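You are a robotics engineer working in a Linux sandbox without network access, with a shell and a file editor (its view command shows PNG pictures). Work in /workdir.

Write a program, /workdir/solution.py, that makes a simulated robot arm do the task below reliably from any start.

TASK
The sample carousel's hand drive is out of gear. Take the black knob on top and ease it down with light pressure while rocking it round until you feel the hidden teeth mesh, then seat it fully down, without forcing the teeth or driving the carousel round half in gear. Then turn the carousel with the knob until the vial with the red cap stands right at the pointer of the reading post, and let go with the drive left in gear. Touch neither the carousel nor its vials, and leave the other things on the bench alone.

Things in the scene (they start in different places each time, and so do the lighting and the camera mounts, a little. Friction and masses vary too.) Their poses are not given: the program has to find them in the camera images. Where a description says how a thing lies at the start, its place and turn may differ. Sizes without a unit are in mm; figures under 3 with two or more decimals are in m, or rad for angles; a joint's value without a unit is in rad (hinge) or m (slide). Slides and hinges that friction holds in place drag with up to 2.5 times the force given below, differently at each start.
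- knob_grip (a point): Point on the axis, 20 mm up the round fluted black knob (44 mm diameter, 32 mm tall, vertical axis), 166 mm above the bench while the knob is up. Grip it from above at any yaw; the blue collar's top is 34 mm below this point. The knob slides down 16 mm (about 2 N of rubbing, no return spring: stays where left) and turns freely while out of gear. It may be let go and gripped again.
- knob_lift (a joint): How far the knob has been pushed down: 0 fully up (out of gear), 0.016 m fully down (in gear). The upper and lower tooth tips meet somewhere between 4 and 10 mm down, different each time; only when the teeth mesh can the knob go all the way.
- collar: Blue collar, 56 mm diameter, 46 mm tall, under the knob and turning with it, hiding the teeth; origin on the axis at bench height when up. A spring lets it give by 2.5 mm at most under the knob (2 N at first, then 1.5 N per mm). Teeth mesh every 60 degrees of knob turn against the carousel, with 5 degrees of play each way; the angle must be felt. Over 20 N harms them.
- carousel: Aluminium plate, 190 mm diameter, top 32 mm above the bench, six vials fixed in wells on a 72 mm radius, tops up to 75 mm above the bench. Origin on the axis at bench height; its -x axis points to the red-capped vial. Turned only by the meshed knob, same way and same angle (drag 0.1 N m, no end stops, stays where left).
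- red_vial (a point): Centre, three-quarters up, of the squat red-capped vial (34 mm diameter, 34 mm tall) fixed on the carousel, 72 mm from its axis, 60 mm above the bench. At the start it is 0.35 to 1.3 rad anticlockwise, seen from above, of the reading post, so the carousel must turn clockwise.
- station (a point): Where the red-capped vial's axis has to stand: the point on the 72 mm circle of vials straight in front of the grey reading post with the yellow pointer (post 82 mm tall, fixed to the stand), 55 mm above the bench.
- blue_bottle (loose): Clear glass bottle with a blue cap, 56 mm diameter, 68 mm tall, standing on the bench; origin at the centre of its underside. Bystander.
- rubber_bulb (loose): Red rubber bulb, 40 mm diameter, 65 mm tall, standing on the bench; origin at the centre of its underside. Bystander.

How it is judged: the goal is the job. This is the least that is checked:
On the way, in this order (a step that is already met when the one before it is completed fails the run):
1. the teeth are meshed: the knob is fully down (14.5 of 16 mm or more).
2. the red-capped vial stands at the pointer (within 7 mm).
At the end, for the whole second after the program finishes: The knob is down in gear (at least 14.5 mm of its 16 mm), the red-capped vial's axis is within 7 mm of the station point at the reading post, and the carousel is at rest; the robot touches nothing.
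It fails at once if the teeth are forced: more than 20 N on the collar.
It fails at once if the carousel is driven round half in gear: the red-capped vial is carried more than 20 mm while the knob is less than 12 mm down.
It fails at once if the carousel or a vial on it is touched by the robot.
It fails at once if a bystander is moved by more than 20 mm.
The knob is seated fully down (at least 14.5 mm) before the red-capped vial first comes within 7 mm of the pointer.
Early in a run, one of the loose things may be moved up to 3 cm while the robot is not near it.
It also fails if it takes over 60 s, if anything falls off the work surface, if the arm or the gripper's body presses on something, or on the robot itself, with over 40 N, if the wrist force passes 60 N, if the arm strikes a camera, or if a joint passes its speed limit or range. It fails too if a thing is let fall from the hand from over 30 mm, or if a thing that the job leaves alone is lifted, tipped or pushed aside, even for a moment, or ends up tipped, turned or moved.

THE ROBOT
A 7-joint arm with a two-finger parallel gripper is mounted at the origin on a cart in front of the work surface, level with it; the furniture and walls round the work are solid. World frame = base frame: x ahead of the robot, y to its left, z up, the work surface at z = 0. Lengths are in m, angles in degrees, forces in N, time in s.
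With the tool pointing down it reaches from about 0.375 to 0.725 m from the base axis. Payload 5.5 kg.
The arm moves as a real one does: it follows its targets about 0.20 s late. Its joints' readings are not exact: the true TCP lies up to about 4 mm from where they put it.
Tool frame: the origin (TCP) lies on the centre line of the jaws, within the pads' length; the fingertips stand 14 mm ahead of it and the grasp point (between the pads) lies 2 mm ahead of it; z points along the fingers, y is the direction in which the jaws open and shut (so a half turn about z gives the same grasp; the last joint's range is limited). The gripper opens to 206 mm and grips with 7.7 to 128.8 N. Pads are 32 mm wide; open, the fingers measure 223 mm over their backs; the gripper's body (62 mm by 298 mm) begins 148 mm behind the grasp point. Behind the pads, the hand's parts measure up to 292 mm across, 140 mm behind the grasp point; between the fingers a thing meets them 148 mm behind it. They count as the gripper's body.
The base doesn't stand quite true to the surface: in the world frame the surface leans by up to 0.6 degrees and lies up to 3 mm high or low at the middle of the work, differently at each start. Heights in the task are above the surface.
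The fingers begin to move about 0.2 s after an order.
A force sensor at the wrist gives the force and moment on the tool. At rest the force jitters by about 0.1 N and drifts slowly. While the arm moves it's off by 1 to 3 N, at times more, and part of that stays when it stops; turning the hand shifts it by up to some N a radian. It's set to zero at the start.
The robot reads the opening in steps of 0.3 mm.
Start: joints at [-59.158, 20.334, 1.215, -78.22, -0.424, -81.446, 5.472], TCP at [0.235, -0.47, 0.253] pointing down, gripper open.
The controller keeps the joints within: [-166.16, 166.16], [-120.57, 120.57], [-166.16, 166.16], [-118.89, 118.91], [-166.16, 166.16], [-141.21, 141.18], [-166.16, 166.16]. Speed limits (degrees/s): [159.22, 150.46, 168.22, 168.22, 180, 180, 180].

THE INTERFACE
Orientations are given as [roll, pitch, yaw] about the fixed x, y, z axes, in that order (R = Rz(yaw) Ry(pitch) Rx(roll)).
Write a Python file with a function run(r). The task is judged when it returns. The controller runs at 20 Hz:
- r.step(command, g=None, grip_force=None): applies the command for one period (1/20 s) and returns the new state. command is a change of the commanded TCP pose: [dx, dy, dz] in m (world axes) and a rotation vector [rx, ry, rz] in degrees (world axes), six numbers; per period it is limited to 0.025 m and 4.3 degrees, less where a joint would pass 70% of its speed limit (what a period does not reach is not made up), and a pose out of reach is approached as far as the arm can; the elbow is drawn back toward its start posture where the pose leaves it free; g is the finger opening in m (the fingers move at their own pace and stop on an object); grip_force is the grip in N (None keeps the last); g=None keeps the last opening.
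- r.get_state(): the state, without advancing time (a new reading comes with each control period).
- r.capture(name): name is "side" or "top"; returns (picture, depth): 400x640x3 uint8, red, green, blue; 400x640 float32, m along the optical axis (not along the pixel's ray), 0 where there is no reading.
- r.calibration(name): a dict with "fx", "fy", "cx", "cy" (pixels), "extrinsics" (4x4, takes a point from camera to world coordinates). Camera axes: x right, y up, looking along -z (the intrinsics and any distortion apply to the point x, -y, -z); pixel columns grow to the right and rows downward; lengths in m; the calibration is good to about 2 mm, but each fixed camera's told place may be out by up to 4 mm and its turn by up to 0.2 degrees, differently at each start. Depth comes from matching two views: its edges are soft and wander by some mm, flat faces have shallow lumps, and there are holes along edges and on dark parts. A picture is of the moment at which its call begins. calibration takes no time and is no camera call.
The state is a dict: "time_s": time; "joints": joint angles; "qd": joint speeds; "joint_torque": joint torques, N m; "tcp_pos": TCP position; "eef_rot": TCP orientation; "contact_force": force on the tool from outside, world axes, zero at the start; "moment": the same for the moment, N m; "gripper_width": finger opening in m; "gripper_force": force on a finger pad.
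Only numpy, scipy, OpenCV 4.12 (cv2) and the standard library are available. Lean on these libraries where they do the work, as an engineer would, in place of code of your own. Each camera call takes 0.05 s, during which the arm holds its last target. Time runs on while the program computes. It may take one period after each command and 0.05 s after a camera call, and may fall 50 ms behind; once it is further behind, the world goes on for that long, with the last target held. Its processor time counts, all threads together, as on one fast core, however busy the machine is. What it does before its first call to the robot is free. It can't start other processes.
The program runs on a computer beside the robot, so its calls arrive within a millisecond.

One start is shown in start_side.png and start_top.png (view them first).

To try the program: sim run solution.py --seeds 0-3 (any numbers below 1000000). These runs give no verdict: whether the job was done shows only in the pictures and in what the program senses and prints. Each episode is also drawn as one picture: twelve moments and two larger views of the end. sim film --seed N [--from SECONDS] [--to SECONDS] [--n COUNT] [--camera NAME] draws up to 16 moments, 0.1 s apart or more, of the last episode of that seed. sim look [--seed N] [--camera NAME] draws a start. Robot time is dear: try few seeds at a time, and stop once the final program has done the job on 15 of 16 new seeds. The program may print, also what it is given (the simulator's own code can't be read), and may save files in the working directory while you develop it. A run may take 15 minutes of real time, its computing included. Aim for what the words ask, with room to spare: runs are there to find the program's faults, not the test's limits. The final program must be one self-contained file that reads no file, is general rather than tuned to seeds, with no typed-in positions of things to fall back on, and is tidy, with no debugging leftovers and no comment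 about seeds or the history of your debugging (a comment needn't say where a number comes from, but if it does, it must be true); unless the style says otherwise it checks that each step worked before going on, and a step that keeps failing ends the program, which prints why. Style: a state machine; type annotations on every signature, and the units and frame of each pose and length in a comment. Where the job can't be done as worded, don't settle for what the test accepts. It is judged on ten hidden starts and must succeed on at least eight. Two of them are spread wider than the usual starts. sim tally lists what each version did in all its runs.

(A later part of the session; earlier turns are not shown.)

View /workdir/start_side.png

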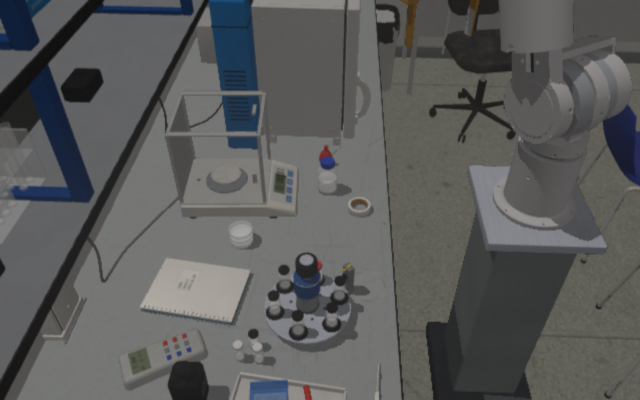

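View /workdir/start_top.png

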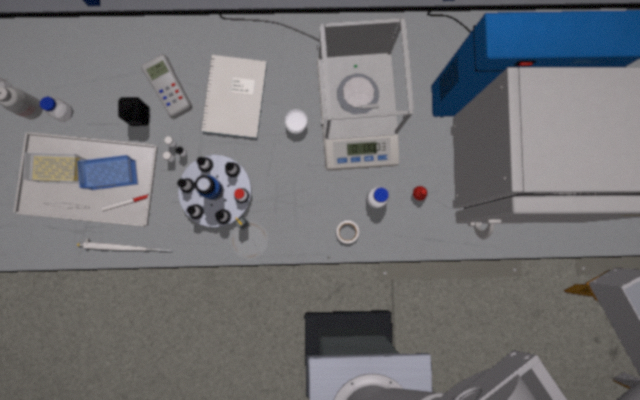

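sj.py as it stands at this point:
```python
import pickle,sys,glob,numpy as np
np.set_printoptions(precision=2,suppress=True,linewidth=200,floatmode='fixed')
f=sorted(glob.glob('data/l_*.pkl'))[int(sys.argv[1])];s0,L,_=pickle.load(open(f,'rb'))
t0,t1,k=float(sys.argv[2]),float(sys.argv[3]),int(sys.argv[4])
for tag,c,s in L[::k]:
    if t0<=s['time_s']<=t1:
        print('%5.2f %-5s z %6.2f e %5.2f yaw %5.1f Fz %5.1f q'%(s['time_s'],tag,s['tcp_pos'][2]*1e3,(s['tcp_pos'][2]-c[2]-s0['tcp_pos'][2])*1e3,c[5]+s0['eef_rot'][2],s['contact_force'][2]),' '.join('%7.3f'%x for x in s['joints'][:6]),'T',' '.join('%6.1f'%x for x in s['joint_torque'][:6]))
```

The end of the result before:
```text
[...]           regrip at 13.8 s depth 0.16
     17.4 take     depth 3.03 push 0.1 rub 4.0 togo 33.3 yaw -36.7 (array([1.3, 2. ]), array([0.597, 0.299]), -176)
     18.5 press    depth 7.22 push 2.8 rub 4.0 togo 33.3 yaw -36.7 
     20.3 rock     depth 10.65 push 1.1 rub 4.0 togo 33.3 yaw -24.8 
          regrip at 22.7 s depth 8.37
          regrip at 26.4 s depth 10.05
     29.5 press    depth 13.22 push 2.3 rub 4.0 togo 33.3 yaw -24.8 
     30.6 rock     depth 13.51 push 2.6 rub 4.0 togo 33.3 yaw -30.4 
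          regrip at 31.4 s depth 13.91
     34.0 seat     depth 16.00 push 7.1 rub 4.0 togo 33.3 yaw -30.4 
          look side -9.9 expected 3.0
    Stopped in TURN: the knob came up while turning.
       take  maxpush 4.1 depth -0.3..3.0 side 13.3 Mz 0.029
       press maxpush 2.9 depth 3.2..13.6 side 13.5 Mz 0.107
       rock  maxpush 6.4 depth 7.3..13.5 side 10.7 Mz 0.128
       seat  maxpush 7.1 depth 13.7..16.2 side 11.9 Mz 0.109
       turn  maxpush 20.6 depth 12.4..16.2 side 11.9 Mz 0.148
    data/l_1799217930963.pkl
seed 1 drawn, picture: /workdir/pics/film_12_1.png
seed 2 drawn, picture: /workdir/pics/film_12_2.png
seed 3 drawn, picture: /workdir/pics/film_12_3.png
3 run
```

```bash
cd /workdir; cat > sj.py <<'E'
import pickle,sys,glob,numpy as np
f=sorted(glob.glob('data/l_*.pkl'))[int(sys.argv[1])];s0,L,_=pickle.load(open(f,'rb'))
t0,t1,k=float(sys.argv[2]),float(sys.argv[3]),int(sys.argv[4])
for tag,c,s in L[::k]:
    if t0<=s['time_s']<=t1:
        print('%5.2f %-5s z %6.2f e %4.1f %4.1f %5.2f yaw %5.1f F %5.1f %5.1f %5.1f Mz %5.2f w %2.0f q'%(s['time_s'],tag,s['tcp_pos'][2]*1e3,*((s['tcp_pos']-c[:3]-s0['tcp_pos'])*1e3),c[5]+s0['eef_rot'][2],*s['contact_force'],s['moment'][2],s['gripper_width']*1e3),' '.join('%6.2f'%x for x in s['joints'][1:4]),'T',' '.join('%4.0f'%x for x in s['joint_torque'][:6]))
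E
python sj.py -1 18.2 41 3; echo; python sj.py -3 35.5 38.5 2
```

```text
18.28 press z 164.51 e  0.1 -0.3  1.02 yaw -36.7 F  -1.2   4.3   3.7 Mz  0.01 w 43 q  40.03   8.39 -59.19 T  -21  -60    6   17   -9    4
18.43 press z 164.06 e  0.1 -0.3  1.02 yaw -36.7 F  -1.2   4.4   3.7 Mz  0.02 w 43 q  40.04   8.40 -59.24 T  -21  -60    6   17   -9    4
18.58 rock  z 163.72 e  0.2 -0.3  0.99 yaw -36.7 F  -1.8   4.3   6.4 Mz  0.02 w 43 q  40.05   8.41 -59.28 T  -21  -59    6   16   -9    4
18.73 rock  z 163.47 e  0.2 -0.3  0.76 yaw -36.5 F  -1.9   4.5   6.7 Mz -0.02 w 43 q  40.05   8.42 -59.32 T  -21  -59    7   16   -9    4
18.88 rock  z 163.30 e  0.2 -0.3  0.58 yaw -36.1 F  -2.0   4.5   6.9 Mz -0.03 w 43 q  40.05   8.47 -59.35 T  -21  -61    7   16   -9    4
19.03 rock  z 163.11 e  0.2 -0.3  0.37 yaw -35.5 F  -2.1   4.5   7.4 Mz -0.07 w 43 q  40.05   8.55 -59.37 T  -21  -64    7   16   -9    4
19.18 rock  z 162.84 e  0.2 -0.3  0.07 yaw -34.7 F  -2.1   4.3   7.6 Mz -0.08 w 43 q  40.05   8.67 -59.41 T  -21  -69    7   15   -9    4
19.33 rock  z 162.53 e  0.1 -0.3 -0.35 yaw -33.7 F  -1.9   4.6   8.2 Mz -0.08 w 43 q  40.05   8.82 -59.45 T  -21  -74    7   15   -9    4
19.48 rock  z 162.18 e  0.1 -0.3 -0.96 yaw -32.5 F  -1.7   4.6   8.4 Mz -0.08 w 43 q  40.05   9.00 -59.49 T  -21  -81    7   15   -9    4
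19.63 rock  z 161.81 e  0.2 -0.3 -1.68 yaw -31.1 F  -2.0   4.5   9.1 Mz -0.09 w 43 q  40.05   9.22 -59.54 T  -21  -89    7   15   -9    3
19.78 rock  z 161.44 e  0.2 -0.3 -2.60 yaw -29.8 F  -3.0   3.4   9.6 Mz -0.10 w 43 q  40.05   9.45 -59.58 T  -21  -98    7   16   -9    2
19.93 rock  z 161.12 e  0.4 -0.2 -3.53 yaw -28.4 F  -5.3   2.8   9.9 Mz -0.09 w 43 q  40.05   9.68 -59.62 T  -21 -107    8   17   -9    1
20.08 rock  z 160.86 e  0.5 -0.1 -4.47 yaw -27.1 F  -6.9   1.5   9.3 Mz -0.05 w 43 q  40.05   9.90 -59.65 T  -20 -116    8   18   -9   -1
20.23 rock  z 160.57 e  0.6 -0.0 -5.22 yaw -25.7 F  -9.0   0.4   5.0 Mz  0.05 w 43 q  40.05  10.11 -59.68 T  -20 -125    8   20   -9   -3
20.38 press z 160.32 e  0.5 -0.0 -5.11 yaw -24.8 F  -7.3   0.8   3.6 Mz  0.00 w 43 q  40.05  10.31 -59.71 T  -20 -130    8   19   -9   -3
20.53 press z 160.31 e  0.4 -0.1 -4.66 yaw -24.8 F  -5.5   1.7   3.4 Mz -0.02 w 43 q  40.02  10.43 -59.76 T  -18 -125    6   20   -9   -2
20.68 press z 160.32 e  0.4 -0.1 -4.21 yaw -24.8 F  -5.2   1.7   2.1 Mz -0.03 w 43 q  40.01  10.43 -59.77 T  -14 -133    1   19   -8   -2
20.83 press z 161.26 e  0.3 -0.1 -2.81 yaw -24.8 F  -4.4   2.0  -6.5 Mz -0.03 w 43 q  39.91  10.43 -59.81 T   -7 -134  -10   23   -5   -4
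20.98 press z 162.87 e  0.4 -0.1 -0.76 yaw -24.8 F  -6.1   1.4  -6.2 Mz -0.02 w 43 q  39.77  10.43 -59.82 T   -0 -126  -20   23   -3   -3
21.13 press z 163.07 e  0.6 -0.4 -0.10 yaw -24.8 F  -7.6   6.1  -6.4 Mz -0.01 w 43 q  39.75  10.39 -59.82 T    4 -126  -22   22   -2   -2
21.28 press z 163.04 e  0.5 -0.6  0.32 yaw -24.8 F  -6.9   8.8  -4.0 Mz  0.01 w 43 q  39.75  10.34 -59.83 T    7 -122  -25   21   -2   -0
21.43 press z 163.02 e  0.4 -0.8  0.75 yaw -24.8 F  -5.5  11.6  -3.3 Mz  0.03 w 43 q  39.75  10.27 -59.83 T   10 -118  -26   19   -3    1
21.58 press z 163.03 e  0.3 -1.0  1.20 yaw -24.8 F  -4.3  13.2  -3.3 Mz  0.02 w 43 q  39.75  10.21 -59.82 T   11 -114  -27   18   -3    2
21.73 press z 163.03 e  0.3 -1.0  1.65 yaw -24.8 F  -4.2  12.8  -3.1 Mz -0.00 w 43 q  39.75  10.14 -59.83 T   10 -110  -26   18   -3    3
21.88 press z 162.95 e  0.3 -1.0  2.02 yaw -24.8 F  -4.9  12.8   1.3 Mz  0.00 w 43 q  39.75  10.06 -59.85 T   10 -106  -26   17   -3    3
22.03 press z 162.88 e  0.4 -1.0  2.41 yaw -24.8 F  -5.8  12.7   3.6 Mz  0.02 w 43 q  39.75   9.99 -59.87 T   10 -102  -26   17   -3    4
22.18 press z 162.73 e  0.4 -1.0  2.44 yaw -24.8 F  -6.0  12.5   3.7 Mz  0.02 w 43 q  39.75   9.93 -59.89 T    9  -99  -26   17   -3    4
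22.33 press z 162.64 e  0.4 -1.0  2.48 yaw -24.8 F  -6.2  12.6   3.8 Mz  0.02 w 43 q  39.75   9.87 -59.91 T    9  -97  -26   17   -3    4
22.48 press z 162.65 e -0.0 -0.0  0.01 yaw -24.8 F  -5.8  13.0   3.8 Mz -0.00 w 43 q  39.75   9.83 -59.91 T    5 -103  -26   25   -3    1
22.63 press z 162.64 e  0.1 -0.5 -0.01 yaw -24.8 F  -0.2   0.4  -0.6 Mz  0.00 w 49 q  39.75   9.79 -59.92 T    5 -104  -22   30   -2   -2
22.78 press z 162.91 e  1.0 -3.0  0.26 yaw -24.8 F  -0.2   0.1  -0.2 Mz  0.00 w 56 q  39.75   9.55 -59.91 T   17  -95  -16   38    1   -4
22.93 press z 163.39 e  1.6 -3.4  0.74 yaw -24.8 F  -0.2  -0.1  -0.1 Mz -0.00 w 56 q  39.75   9.42 -59.85 T   21  -85  -17   39    3   -5
23.08 press z 164.10 e  1.0 -1.3  1.46 yaw -24.8 F  -0.5   0.3  -0.3 Mz -0.00 w 56 q  39.75   9.37 -59.72 T   17  -74  -18   37    3   -5
23.23 press z 164.34 e  0.6 -0.4  1.70 yaw -24.8 F  -0.3   0.4  -0.3 Mz  0.00 w 56 q  39.75   9.32 -59.68 T   17  -63  -18   38    3   -5
23.38 press z 164.20 e  0.4 -0.3  1.56 yaw -24.8 F  -0.3   0.1  -0.2 Mz -0.00 w 56 q  39.77   9.28 -59.66 T   18  -60  -18   38    3   -5
23.53 press z 163.41 e  0.3 -0.4  0.77 yaw -24.8 F  -0.4   0.2  -0.5 Mz -0.01 w 56 q  39.85   9.24 -59.65 T   18  -64  -18   38    3   -5
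23.68 press z 163.08 e  0.2 -0.4  0.43 yaw -24.8 F  -0.4   0.2  -0.4 Mz -0.00 w 56 q  39.89   9.22 -59.63 T   18  -63  -18   38    3   -5
23.83 press z 163.09 e  0.2 -0.4  0.45 yaw -24.8 F  -0.4   0.3  -0.3 Mz  0.00 w 56 q  39.89   9.19 -59.62 T   18  -63  -18   38    3   -5
23.98 press z 163.09 e  0.2 -0.4  0.45 yaw -24.8 F  -0.4   0.2  -0.3 Mz -0.00 w 56 q  39.90   9.16 -59.61 T   18  -63  -18   38    3   -5
24.13 press z 163.07 e  0.1 -0.4  0.42 yaw -24.8 F  -0.5   0.2  -0.4 Mz  0.00 w 50 q  39.91   9.14 -59.60 T   18  -63  -18   38    3   -5
24.28 press z 163.26 e  0.2  0.3  0.61 yaw -24.8 F   3.6   2.6  -6.3 Mz -0.02 w 44 q  39.91   9.13 -59.56 T   17  -62  -20   36    2   -5
24.43 press z 163.13 e -0.0 -0.3  0.48 yaw -24.8 F   1.9   3.7   1.1 Mz  0.02 w 43 q  39.93   9.11 -59.54 T   20  -61  -19   38    2   -6
24.58 press z 163.11 e  0.1 -0.1  0.47 yaw -24.8 F   0.6   1.4   1.5 Mz -0.01 w 43 q  39.97   9.09 -59.46 T   17  -63  -18   36    1   -5
24.73 press z 163.09 e  0.1 -0.1  0.90 yaw -24.8 F   0.4   1.8   2.8 Mz  0.01 w 43 q  39.99   9.08 -59.44 T   18  -61  -18   36    1   -5
24.88 press z 163.02 e  0.0 -0.2  1.28 yaw -24.8 F   0.4   2.8   3.9 Mz  0.01 w 43 q  40.00   9.07 -59.44 T   17  -59  -19   34    1   -4
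25.03 press z 162.80 e -0.0 -0.3  1.51 yaw -24.8 F   1.3   4.3   4.2 Mz  0.01 w 43 q  40.02   9.05 -59.44 T   16  -59  -20   30    1   -2
25.18 press z 162.57 e -0.1 -0.3  1.72 yaw -24.8 F   2.1   5.8   4.5 Mz  0.02 w 43 q  40.04   9.03 -59.44 T   16  -59  -20   27    2   -0
25.33 press z 162.38 e -0.2 -0.4  1.99 yaw -24.8 F   2.8   6.6   4.7 Mz  0.01 w 43 q  40.06   9.01 -59.44 T   16  -59  -21   25    2    1
25.48 press z 162.19 e -0.2 -0.4  2.25 yaw -24.8 F   2.3   6.4   4.7 Mz  0.01 w 43 q  40.08   8.99 -59.44 T   15  -58  -21   23    2    2
25.63 press z 161.94 e -0.1 -0.4  2.43 yaw -24.8 F   1.4   5.7   4.8 Mz  0.02 w 43 q  40.10   8.96 -59.44 T   16  -59  -20   21    2    3
25.78 press z 161.71 e -0.0 -0.4  2.44 yaw -24.8 F   0.2   5.3   4.9 Mz  0.04 w 43 q  40.12   8.94 -59.44 T   16  -59  -20   19    2    3
25.93 press z 161.54 e  0.1 -0.3  2.45 yaw -24.8 F  -1.1   4.4   4.9 Mz  0.05 w 43 q  40.13   8.91 -59.44 T   16  -59  -20   16    2    4
26.08 press z 161.37 e -0.0 -0.0 -0.07 yaw -24.8 F  -2.0   4.5   4.8 Mz  0.05 w 43 q  40.14   8.89 -59.45 T   15  -60  -20   16    1    4
26.23 press z 161.32 e -0.0 -0.0 -0.12 yaw -24.8 F  -1.4   4.7   4.6 Mz  0.00 w 43 q  40.14   8.89 -59.46 T   12  -69  -19   21    1    2
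26.38 press z 161.30 e -0.0 -0.1 -0.15 yaw -24.8 F  -0.1  -0.2  -0.1 Mz  0.00 w 53 q  40.15   8.89 -59.46 T   10  -74  -18   21    1    1
26.53 press z 161.29 e -0.0 -0.1 -0.15 yaw -24.8 F  -0.5   0.4  -0.2 Mz -0.00 w 56 q  40.15   8.89 -59.46 T    8  -80  -18   21    2    1
26.68 press z 161.30 e -0.0 -0.1 -0.15 yaw -24.8 F  -0.5   0.3  -0.2 Mz -0.00 w 56 q  40.15   8.89 -59.46 T    6  -85  -18   20    2    1
26.83 press z 161.29 e -0.0 -0.1 -0.16 yaw -24.8 F  -0.6   0.4  -0.3 Mz  0.00 w 56 q  40.15   8.89 -59.46 T    4  -90  -18   20    2    1
26.98 press z 161.30 e -0.0 -0.1 -0.15 yaw -24.8 F  -0.5   0.2  -0.2 Mz -0.00 w 50 q  40.14   8.89 -59.46 T    3  -95  -19   19    3    1
27.13 press z 161.29 e -0.1  0.1 -0.15 yaw -24.8 F   1.8   2.7   0.8 Mz -0.00 w 44 q  40.15   8.89 -59.46 T    2 -100  -20   19    3    1
27.28 press z 161.29 e -0.2 -0.2 -0.15 yaw -24.8 F   1.7   3.0   0.6 Mz  0.02 w 43 q  40.15   8.89 -59.46 T    1 -102  -20   20    3    1
27.43 press z 161.30 e -0.2 -0.3 -0.15 yaw -24.8 F   1.9   4.1   0.2 Mz  0.03 w 43 q  40.15   8.86 -59.46 T    1 -104  -19   22    2    1
27.58 press z 161.30 e -0.2 -0.3  0.31 yaw -24.8 F   1.9   4.2   0.3 Mz  0.03 w 43 q  40.14   8.86 -59.46 T    1 -105  -20   23    2    0
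27.73 press z 161.30 e -0.2 -0.3  0.75 yaw -24.8 F   1.9   4.2   0.4 Mz  0.03 w 43 q  40.15   8.86 -59.46 T    1 -105  -21   21    2    2
27.88 press z 161.31 e -0.2 -0.4  1.21 yaw -24.8 F   1.6   5.7  -0.0 Mz  0.03 w 43 q  40.15   8.85 -59.46 T    1 -103  -21   19    2    3
28.03 press z 161.28 e  0.0 -0.4  1.63 yaw -24.8 F  -1.4   4.6   2.2 Mz  0.03 w 43 q  40.14   8.82 -59.46 T    2 -100  -20   16    1    4
28.18 press z 160.80 e  0.1 -0.4  1.61 yaw -24.8 F  -2.1   4.9   4.5 Mz  0.04 w 43 q  40.14   8.81 -59.54 T    3  -96  -21   17    1    4
28.33 press z 160.35 e  0.1 -0.4  1.61 yaw -24.8 F  -2.4   5.6   4.9 Mz  0.05 w 43 q  40.14   8.80 -59.61 T    3  -94  -21   17    1    4
28.48 press z 160.07 e  0.1 -0.4  1.78 yaw -24.8 F  -2.3   5.3   5.0 Mz  0.05 w 43 q  40.14   8.78 -59.66 T    4  -92  -21   16    1    4
28.63 press z 159.76 e  0.1 -0.4  1.92 yaw -24.8 F  -2.7   5.5   5.0 Mz  0.03 w 43 q  40.14   8.76 -59.71 T    4  -90  -21   16    1    4
28.78 press z 159.46 e  0.2 -0.4  2.06 yaw -24.8 F  -2.8   5.8   5.3 Mz  0.05 w 43 q  40.14   8.75 -59.76 T    5  -88  -21   17    1    4
28.93 press z 159.15 e  0.2 -0.4  2.21 yaw -24.8 F  -3.0   5.9   5.2 Mz  0.06 w 43 q  40.14   8.73 -59.81 T    5  -86  -22   17    1    4
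29.08 press z 158.84 e  0.2 -0.4  2.34 yaw -24.8 F  -3.2   6.0   5.5 Mz  0.06 w 43 q  40.14   8.72 -59.85 T    6  -84  -22   17    1    5
29.23 press z 158.54 e  0.2 -0.4  2.40 yaw -24.8 F  -3.5   6.2   5.6 Mz  0.07 w 43 q  40.14   8.71 -59.90 T    6  -82  -22   17    0    5
29.38 press z 158.27 e  0.2 -0.5  2.42 yaw -24.8 F  -3.7   6.4   5.8 Mz  0.07 w 43 q  40.14   8.70 -59.95 T    7  -81  -22   17    0    5
29.53 rock  z 158.07 e  0.2 -0.4  2.39 yaw -24.8 F  -3.8   6.5   5.9 Mz  0.06 w 43 q  40.14   8.69 -59.98 T    7  -80  -22   17    0    5
29.68 rock  z 157.93 e  0.3 -0.5  2.35 yaw -25.0 F  -3.7   6.7   5.9 Mz  0.08 w 43 q  40.14   8.67 -60.00 T    8  -79  -22   17    0    5
29.83 rock  z 157.90 e  0.3 -0.5  2.39 yaw -25.4 F  -4.2   7.4   6.1 Mz  0.08 w 43 q  40.14   8.64 -60.00 T   10  -77  -23   17   -0    5
29.98 rock  z 157.89 e  0.3 -0.6  2.43 yaw -26.0 F  -4.7   8.7   6.5 Mz  0.12 w 43 q  40.14   8.58 -60.01 T   14  -74  -24   18   -1    4
30.13 rock  z 157.92 e  0.3 -0.6  2.52 yaw -26.9 F  -3.7   8.9   4.9 Mz  0.12 w 43 q  40.14   8.49 -60.01 T   12  -69  -24   20   -1    4
30.28 rock  z 157.97 e  0.2 -0.6  2.52 yaw -27.9 F  -2.7   9.0   1.7 Mz  0.12 w 43 q  40.15   8.35 -60.01 T   13  -64  -24   23   -1    4
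30.43 rock  z 158.03 e  0.1 -0.7  2.53 yaw -29.1 F  -0.5   9.3  -2.5 Mz  0.12 w 43 q  40.15   8.18 -60.01 T   13  -59  -25   26   -1    3
30.58 rock  z 157.85 e -0.1 -0.8  2.42 yaw -30.4 F   0.8  10.9   6.3 Mz  0.11 w 43 q  40.17   7.98 -60.00 T   12  -57  -25   30   -0    2
30.73 seat  z 157.61 e -0.2 -0.9  2.41 yaw -30.4 F   2.4  12.0   7.0 Mz  0.10 w 43 q  40.20   7.79 -60.00 T   11  -58  -23   32   -0    1
30.88 seat  z 157.45 e -0.2 -0.9  2.47 yaw -30.4 F   2.0  11.6   7.1 Mz  0.11 w 43 q  40.22   7.74 -60.00 T   11  -57  -23   31   -0    1
31.03 seat  z 157.45 e -0.1 -0.8  2.50 yaw -30.4 F   1.2  11.2   7.2 Mz  0.11 w 43 q  40.22   7.74 -60.00 T    9  -58  -21   29   -1    2
31.18 seat  z 157.45 e  0.0  0.0  0.01 yaw -30.4 F   1.1  11.0   7.0 Mz  0.11 w 43 q  40.22   7.74 -60.00 T    5  -67  -17   31   -2    1
31.33 seat  z 157.48 e  0.0  0.0  0.03 yaw -30.4 F   0.7  10.5   5.5 Mz  0.11 w 43 q  40.22   7.74 -59.99 T   -0  -79  -13   33   -2   -3
31.48 seat  z 157.45 e -0.1 -0.2  0.01 yaw -30.4 F  -0.2   0.4  -0.3 Mz  0.00 w 55 q  40.22   7.74 -60.00 T   -3  -74   -7   40   -5   -5
31.63 seat  z 158.15 e -0.4 -0.5  0.71 yaw -30.4 F  -0.6   0.6  -0.2 Mz -0.00 w 56 q  40.22   7.74 -59.89 T   -6  -63    3   38   -8   -5
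31.78 seat  z 158.89 e  0.6 -1.1  1.45 yaw -30.4 F  -0.3  -0.1  -0.0 Mz -0.01 w 56 q  40.23   7.75 -59.77 T  -11  -60   11   37   -7   -5
31.93 seat  z 158.12 e -0.1 -0.0  0.67 yaw -30.4 F  -0.4   0.1  -0.7 Mz  0.00 w 56 q  40.29   7.91 -59.76 T  -17  -65    8   38   -7   -5
32.08 seat  z 157.79 e -0.3  0.5  0.35 yaw -30.4 F  -0.4   0.3  -0.4 Mz -0.00 w 56 q  40.31   8.01 -59.76 T  -19  -64    8   38   -7   -5
32.23 seat  z 157.79 e -0.0 -0.1  0.35 yaw -30.4 F  -0.3   0.2  -0.4 Mz -0.00 w 56 q  40.31   8.05 -59.76 T  -17  -65    9   37   -7   -5
32.38 seat  z 157.77 e  0.2 -0.4  0.32 yaw -30.4 F  -0.6   0.1  -0.4 Mz -0.01 w 56 q  40.31   8.09 -59.76 T  -17  -67    9   37   -7   -5
32.53 seat  z 157.81 e  0.3 -0.1  0.36 yaw -30.4 F   3.2   7.2  -0.4 Mz -0.02 w 44 q  40.31   8.13 -59.75 T  -18  -70    7   35   -7   -5
32.68 seat  z 157.82 e -0.0 -0.4  0.37 yaw -30.4 F   3.8   3.5  -1.1 Mz -0.01 w 44 q  40.31   8.17 -59.74 T  -19  -71    8   35   -7   -5
32.83 seat  z 157.88 e  0.1 -0.3  0.43 yaw -30.4 F   2.0   1.6  -4.4 Mz  0.01 w 43 q  40.31   8.20 -59.73 T  -20  -63    8   38   -7   -6
32.98 seat  z 157.85 e  0.1 -0.2  0.55 yaw -30.4 F   1.7   1.8  -2.3 Mz  0.03 w 43 q  40.33   8.25 -59.71 T  -18  -65    8   38   -7   -6
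33.13 seat  z 157.81 e  0.1 -0.2  0.96 yaw -30.4 F   0.9   1.9  -0.2 Mz  0.03 w 43 q  40.35   8.27 -59.68 T  -18  -64    8   37   -8   -5
33.28 seat  z 157.78 e  0.1 -0.2  1.39 yaw -30.4 F   0.0   2.7   1.2 Mz  0.00 w 43 q  40.35   8.28 -59.68 T  -19  -62    8   33   -8   -4
33.43 seat  z 157.73 e  0.1 -0.2  1.78 yaw -30.4 F  -0.3   2.7   4.1 Mz -0.01 w 43 q  40.36   8.30 -59.68 T  -20  -60    8   28   -8   -2
33.58 seat  z 157.58 e  0.1 -0.2  2.08 yaw -30.4 F   0.1   3.1   4.2 Mz -0.01 w 43 q  40.37   8.30 -59.67 T  -21  -60    8   22   -8    1
33.73 seat  z 157.32 e  0.1 -0.2  2.28 yaw -30.4 F  -0.8   3.6   4.5 Mz  0.01 w 43 q  40.39   8.31 -59.68 T  -20  -60    7   14   -8    4
33.88 seat  z 156.21 e  0.1 -0.3  1.47 yaw -30.4 F  -0.9   4.2   4.2 Mz  0.00 w 43 q  40.41   8.33 -59.82 T  -20  -60    7   17   -8    4
34.03 seat  z 155.52 e  0.1 -0.3  1.00 yaw -30.4 F  -0.8   4.1  10.7 Mz  0.03 w 43 q  40.41   8.33 -59.91 T  -20  -59    7   16   -9    4
34.18 turn  z 155.53 e  0.1 -0.3  0.57 yaw -30.4 F  -1.4   4.3  10.9 Mz  0.04 w 43 q  40.41   8.33 -59.91 T  -20  -60    8   15   -9    4
34.33 turn  z 155.52 e  0.1 -0.3  0.10 yaw -30.4 F  -1.8   4.4  10.9 Mz  0.00 w 43 q  40.41   8.34 -59.92 T  -21  -62    7   17   -8    3
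34.48 turn  z 155.51 e  0.2 -0.2 -0.39 yaw -30.6 F  -2.8   3.6  11.8 Mz  0.03 w 43 q  40.41   8.38 -59.92 T  -20  -64    7   19   -8    2
34.63 turn  z 155.51 e  0.2 -0.2 -0.94 yaw -31.3 F  -2.9   3.6  11.8 Mz  0.06 w 43 q  40.41   8.38 -59.92 T  -18  -65    5   23   -8    1
34.78 turn  z 155.52 e  0.2 -0.2 -1.48 yaw -32.3 F  -3.1   3.5  12.0 Mz  0.11 w 43 q  40.41   8.38 -59.92 T  -13  -63   -2   28   -6   -1
34.93 turn  z 155.51 e  0.2 -0.2 -2.06 yaw -33.8 F  -3.1   3.1  12.3 Mz  0.13 w 43 q  40.41   8.38 -59.92 T   -4  -59  -14   35   -3   -3
35.08 turn  z 155.61 e  0.4 -0.5 -2.32 yaw -35.6 F  -6.7   6.7   4.4 Mz  0.13 w 43 q  40.43   8.34 -59.88 T    7  -58  -25   39    0   -4
35.23 turn  z 155.61 e  0.5 -0.7 -2.36 yaw -37.7 F  -8.2   9.2   3.3 Mz  0.12 w 43 q  40.50   8.13 -59.75 T   14  -61  -26   38   -2   -4
35.38 turn  z 155.62 e  0.5 -0.7 -2.40 yaw -40.0 F  -8.0   9.6   3.4 Mz  0.13 w 43 q  40.57   7.80 -59.63 T   11  -61  -26   38   -2   -4
35.53 turn  z 155.63 e  0.5 -0.8 -2.42 yaw -42.6 F  -8.3   9.7   2.9 Mz  0.13 w 43 q  40.65   7.44 -59.50 T   11  -62  -26   39   -2   -4
35.68 turn  z 155.63 e  0.5 -0.8 -2.46 yaw -45.3 F  -7.5   9.2   3.0 Mz  0.14 w 43 q  40.74   7.05 -59.37 T   11  -62  -26   39   -2   -4
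35.83 turn  z 155.64 e  0.5 -0.8 -2.48 yaw -48.1 F  -8.0   9.1   2.7 Mz  0.14 w 43 q  40.83   6.65 -59.24 T   11  -62  -26   39   -2   -4
35.98 turn  z 155.65 e  0.4 -0.8 -2.50 yaw -50.9 F  -8.1   9.0   2.5 Mz  0.13 w 43 q  40.91   6.26 -59.11 T   11  -62  -26   39   -2   -4
36.13 turn  z 155.64 e  0.4 -0.9 -2.53 yaw -53.6 F  -8.2   9.1   2.2 Mz  0.14 w 43 q  41.00   5.88 -58.99 T   11  -63  -26   39   -2   -4
36.28 turn  z 155.65 e  0.4 -0.9 -2.56 yaw -56.3 F  -8.2   9.1   2.2 Mz  0.14 w 43 q  41.07   5.54 -58.88 T   11  -63  -26   39   -2   -4
36.43 turn  z 155.65 e  0.4 -0.9 -2.58 yaw -58.7 F  -8.5   8.9   1.9 Mz  0.14 w 43 q  41.14   5.23 -58.79 T   10  -63  -26   39   -2   -4
36.58 turn  z 155.66 e  0.4 -0.9 -2.60 yaw -60.9 F  -8.5   8.7   1.8 Mz  0.14 w 43 q  41.19   4.97 -58.71 T   10  -63  -26   39   -2   -4
36.73 turn  z 155.65 e  0.4 -0.9 -2.63 yaw -62.8 F  -8.3   8.9   1.5 Mz  0.14 w 43 q  41.24   4.76 -58.66 T   10  -63  -26   39   -2   -4
36.88 turn  z 155.66 e  0.4 -0.9 -2.65 yaw -64.3 F  -8.3   8.9   1.5 Mz  0.14 w 43 q  41.26   4.63 -58.63 T   10  -64  -26   39   -2   -4
37.03 turn  z 155.66 e  0.4 -0.9 -2.67 yaw -65.5 F  -7.8   9.1   0.9 Mz  0.14 w 43 q  41.27   4.56 -58.62 T   10  -64  -26   39   -2   -4
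37.18 turn  z 155.67 e  0.4 -0.8 -2.69 yaw -66.3 F  -8.0   9.1   0.8 Mz  0.13 w 43 q  41.27   4.55 -58.62 T    8  -67  -24   37   -3   -4
37.33 turn  z 155.67 e  0.4 -0.8 -2.71 yaw -66.7 F  -8.4   8.8   1.1 Mz  0.14 w 43 q  41.27   4.55 -58.62 T    3  -73  -17   35   -4   -4
37.48 turn  z 155.66 e  0.5 -0.8 -2.73 yaw -66.7 F  -8.6   8.6   1.1 Mz  0.14 w 43 q  41.27   4.55 -58.62 T   -6  -81   -4   30   -7   -3
37.63 turn  z 155.63 e  0.4 -0.4 -2.78 yaw -66.7 F  -7.2   3.6   4.0 Mz  0.14 w 43 q  41.27   4.59 -58.62 T  -15  -90    5   26  -11   -3
37.78 turn  z 155.61 e  0.4 -0.1 -2.85 yaw -66.7 F  -7.6  -0.5   6.4 Mz  0.11 w 43 q  41.27   4.76 -58.62 T  -23  -99    7   21   -9   -2
37.98 turn  z 155.49 e  0.6 -0.1 -3.32 yaw -66.4 F -10.0  -0.8  15.6 Mz  0.11 w 43 q  41.27   5.00 -58.62 T  -20 -109    8   17   -9   -1
38.13 turn  z 155.38 e  0.7 -0.1 -4.52 yaw -65.5 F -10.9  -0.4  22.2 Mz  0.08 w 43 q  41.26   5.22 -58.63 T  -22 -118    9   15   -9   -1
38.28 turn  z 155.53 e  0.6 -0.0 -5.34 yaw -64.1 F  -7.8  -0.5  10.1 Mz  0.02 w 43 q  41.19   5.57 -58.69 T  -21 -123    8   18   -9   -2
38.43 turn  z 155.64 e  0.5  0.0 -5.39 yaw -62.2 F  -5.4   0.3   0.6 Mz -0.01 w 43 q  41.11   6.02 -58.78 T  -20 -129    8   20   -9   -3
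38.58 turn  z 155.80 e  0.4 -0.0 -5.26 yaw -60.0 F  -2.6   1.2  -6.4 Mz -0.01 w 43 q  41.00   6.52 -58.92 T  -20 -141    8   21   -9   -5
38.73 turn  z 158.10 e  0.2 -0.1 -2.72 yaw -57.6 F  -1.7   1.9  -6.6 Mz -0.03 w 43 q  40.70   7.08 -59.07 T  -20 -133    7   21   -9   -5
38.88 turn  z 160.37 e  0.2 -0.1 -0.16 yaw -56.7 F  -2.9   1.6  -6.0 Mz -0.01 w 43 q  40.39   7.62 -59.23 T  -18 -126    5   21   -9   -4
39.03 turn  z 160.93 e  0.4 -0.5  0.40 yaw -56.7 F  -0.6   0.2  -0.4 Mz  0.01 w 49 q  40.27   7.92 -59.35 T  -16 -127    6   20   -7   -4
39.18 turn  z 161.38 e  0.9 -1.1  0.85 yaw -56.7 F   0.1  -0.2   0.1 Mz -0.00 w 73 q  40.23   7.96 -59.35 T  -17 -127   10   18   -7   -4
39.33 turn  z 161.20 e  0.5 -0.5  0.67 yaw -56.7 F   0.1   0.1  -0.1 Mz  0.00 w 75 q  40.23   8.03 -59.37 T  -18 -128    8   18   -8   -4
39.48 turn  z 160.86 e  0.1 -0.4 -1.61 yaw -56.7 F  -0.1   0.2  -0.4 Mz  0.00 w 75 q  40.23   8.08 -59.42 T  -18 -129    9   19   -7   -4
39.63 turn  z 161.71 e -1.9 -1.7 -25.36 yaw -56.7 F   0.3   0.5  -1.9 Mz -0.01 w 75 q  40.17   8.17 -59.39 T  -20 -143   13   57   -8   -7
39.78 turn  z 178.14 e -4.3 -3.0 -39.09 yaw -56.7 F  -0.9  -0.4  -2.4 Mz -0.00 w 75 q  39.76   8.71 -57.51 T  -19 -138   13   60   -8   -7
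39.93 turn  z 208.02 e -0.4 -0.6 -16.72 yaw -56.7 F  -0.1   0.2   1.6 Mz -0.00 w 75 q  39.19   9.59 -53.76 T  -16 -114    7   22   -7   -4
40.08 turn  z 223.22 e  1.6  0.7 -1.52 yaw -56.7 F   0.5   0.3   1.0 Mz -0.00 w 75 q  38.96  10.10 -51.76 T  -16 -114    6   19   -7   -4

35.55 turn  z 155.40 e  0.3 -0.9 -2.67 yaw -49.6 F  -4.8  11.2  -2.1 Mz  0.14 w 43 q  37.67   1.56 -65.55 T    9  -59  -27   38   -2   -5
35.65 turn  z 155.40 e  0.3 -0.9 -2.68 yaw -50.2 F  -5.2  10.8  -1.9 Mz  0.14 w 43 q  37.67   1.56 -65.56 T    8  -61  -26   37   -2   -5
35.75 turn  z 155.40 e  0.3 -0.9 -2.69 yaw -50.6 F  -5.4  10.7  -1.7 Mz  0.14 w 43 q  37.67   1.56 -65.56 T    6  -64  -23   36   -3   -5
35.85 turn  z 155.40 e  0.4 -0.8 -2.70 yaw -50.9 F  -5.7  10.9  -1.7 Mz  0.14 w 43 q  37.67   1.56 -65.55 T    1  -68  -17   34   -4   -5
35.95 turn  z 155.40 e  0.4 -0.8 -2.71 yaw -51.0 F  -6.0  10.5  -1.3 Mz  0.14 w 43 q  37.67   1.56 -65.56 T   -5  -74  -10   31   -6   -5
36.05 turn  z 155.39 e  0.4 -0.8 -2.72 yaw -51.0 F  -6.0  10.5  -1.5 Mz  0.13 w 43 q  37.67   1.56 -65.56 T  -12  -80    0   28   -8   -4
36.15 turn  z 155.35 e  0.3 -0.4 -2.78 yaw -51.0 F  -3.8   5.1   1.6 Mz  0.14 w 43 q  37.67   1.60 -65.55 T  -19  -87    5   25  -11   -4
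36.25 turn  z 155.33 e  0.3 -0.2 -2.82 yaw -51.0 F  -4.0   2.6   3.9 Mz  0.10 w 43 q  37.67   1.71 -65.55 T  -24  -94    6   22   -9   -3
36.35 turn  z 155.27 e  0.4 -0.2 -2.91 yaw -51.0 F  -4.5   2.4   9.3 Mz  0.10 w 43 q  37.67   1.88 -65.55 T  -23 -105    6   19   -9   -3
36.50 relea z 155.13 e  0.5 -0.1 -3.50 yaw -50.8 F  -6.5   1.3  20.0 Mz  0.11 w 43 q  37.66   2.13 -65.55 T  -21 -113    6   16   -8   -2
36.60 relea z 155.19 e  0.5 -0.1 -4.24 yaw -50.4 F  -6.7   1.3  14.0 Mz  0.10 w 43 q  37.65   2.25 -65.55 T  -23 -115    8   15   -9   -2
36.70 relea z 155.25 e  0.4 -0.1 -4.59 yaw -49.8 F  -4.7   1.7   8.6 Mz  0.07 w 43 q  37.61   2.43 -65.59 T  -22 -118    7   18   -9   -3
36.80 relea z 155.33 e  0.4 -0.1 -4.61 yaw -49.1 F  -3.0   2.4   1.3 Mz  0.02 w 43 q  37.55   2.66 -65.65 T  -22 -125    8   19   -9   -4
36.90 relea z 155.77 e  0.2 -0.2 -4.18 yaw -48.5 F  -0.2   3.9  -6.6 Mz -0.01 w 43 q  37.46   2.99 -65.72 T  -22 -133    7   21   -9   -6
37.00 relea z 157.27 e  0.1 -0.1 -2.52 yaw -48.1 F   0.6   3.5  -5.8 Mz -0.01 w 43 q  37.27   3.38 -65.78 T  -20 -126    4   20   -8   -6
37.10 relea z 158.86 e  0.2 -0.2 -0.41 yaw -48.0 F  -0.1   3.8  -6.0 Mz -0.01 w 43 q  37.09   3.67 -65.82 T  -19 -121    5   20   -9   -5
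37.20 relea z 159.55 e  0.2 -0.2  0.27 yaw -48.0 F   0.2   4.5  -6.2 Mz -0.01 w 43 q  36.97   3.87 -65.89 T  -19 -121    5   20   -9   -5
37.30 relea z 159.60 e  0.1 -0.3  0.33 yaw -48.0 F   1.4   5.5  -6.3 Mz -0.01 w 43 q  36.93   4.01 -65.95 T  -20 -124    5   20   -9   -5
37.40 relea z 159.93 e  0.8 -1.0  0.66 yaw -48.0 F   1.0   1.0   0.1 Mz  0.02 w 59 q  36.89   4.09 -65.97 T  -18 -121    8   18   -7   -4
37.50 relea z 160.05 e  0.8 -1.1  0.78 yaw -48.0 F   0.8   0.8   0.0 Mz  0.01 w 73 q  36.86   4.17 -66.00 T  -18 -120    9   18   -7   -4
37.60 relea z 159.92 e  0.5 -0.9  0.64 yaw -48.0 F   0.7   0.9   0.0 Mz  0.01 w 75 q  36.84   4.28 -66.04 T  -18 -121    8   19   -7   -4
37.70 relea z 159.77 e  0.2 -0.6  0.49 yaw -48.0 F   0.6   0.7  -0.1 Mz  0.02 w 75 q  36.83   4.38 -66.08 T  -19 -121    8   19   -7   -4
37.80 relea z 159.71 e  0.1 -0.6 -1.51 yaw -48.0 F   0.7   0.8  -0.0 Mz  0.01 w 75 q  36.81   4.47 -66.10 T  -19 -121    8   19   -7   -3
37.90 relea z 159.97 e -0.1 -0.6 -15.45 yaw -48.0 F   1.5   1.4  -0.2 Mz  0.01 w 75 q  36.78   4.55 -66.11 T  -20 -131   10   33   -7   -7
38.00 relea z 163.22 e -3.4 -3.2 -33.95 yaw -48.0 F  -0.1   0.4  -2.9 Mz  0.02 w 75 q  36.61   4.75 -65.88 T  -22 -145   13   68   -8   -7
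38.10 relea z 176.82 e -4.1 -3.7 -39.48 yaw -48.0 F  -0.5   0.6  -2.0 Mz  0.02 w 75 q  36.19   5.15 -64.42 T  -21 -135   12   59   -8   -7
38.20 relea z 197.16 e -1.8 -1.8 -26.69 yaw -48.0 F   1.6   1.2  -0.3 Mz  0.01 w 75 q  35.64   5.68 -62.10 T  -18 -113    9   35   -7   -5
38.30 relea z 214.50 e  0.7  0.1 -9.35 yaw -48.0 F   0.7   0.4   2.3 Mz  0.02 w 75 q  35.21   6.17 -60.07 T  -16 -100    5   16   -7   -4
38.40 relea z 222.20 e  1.4  0.7 -1.65 yaw -48.0 F   0.9   0.9   1.5 Mz  0.01 w 75 q  35.03   6.43 -59.16 T  -17 -104    6   21   -7   -4
38.50 relea z 222.85 e -0.1 -0.7 -1.00 yaw -48.0 F   0.7   0.6   0.1 Mz  0.02 w 75 q  35.02   6.54 -59.06 T  -18 -109    8   34   -7   -4
```

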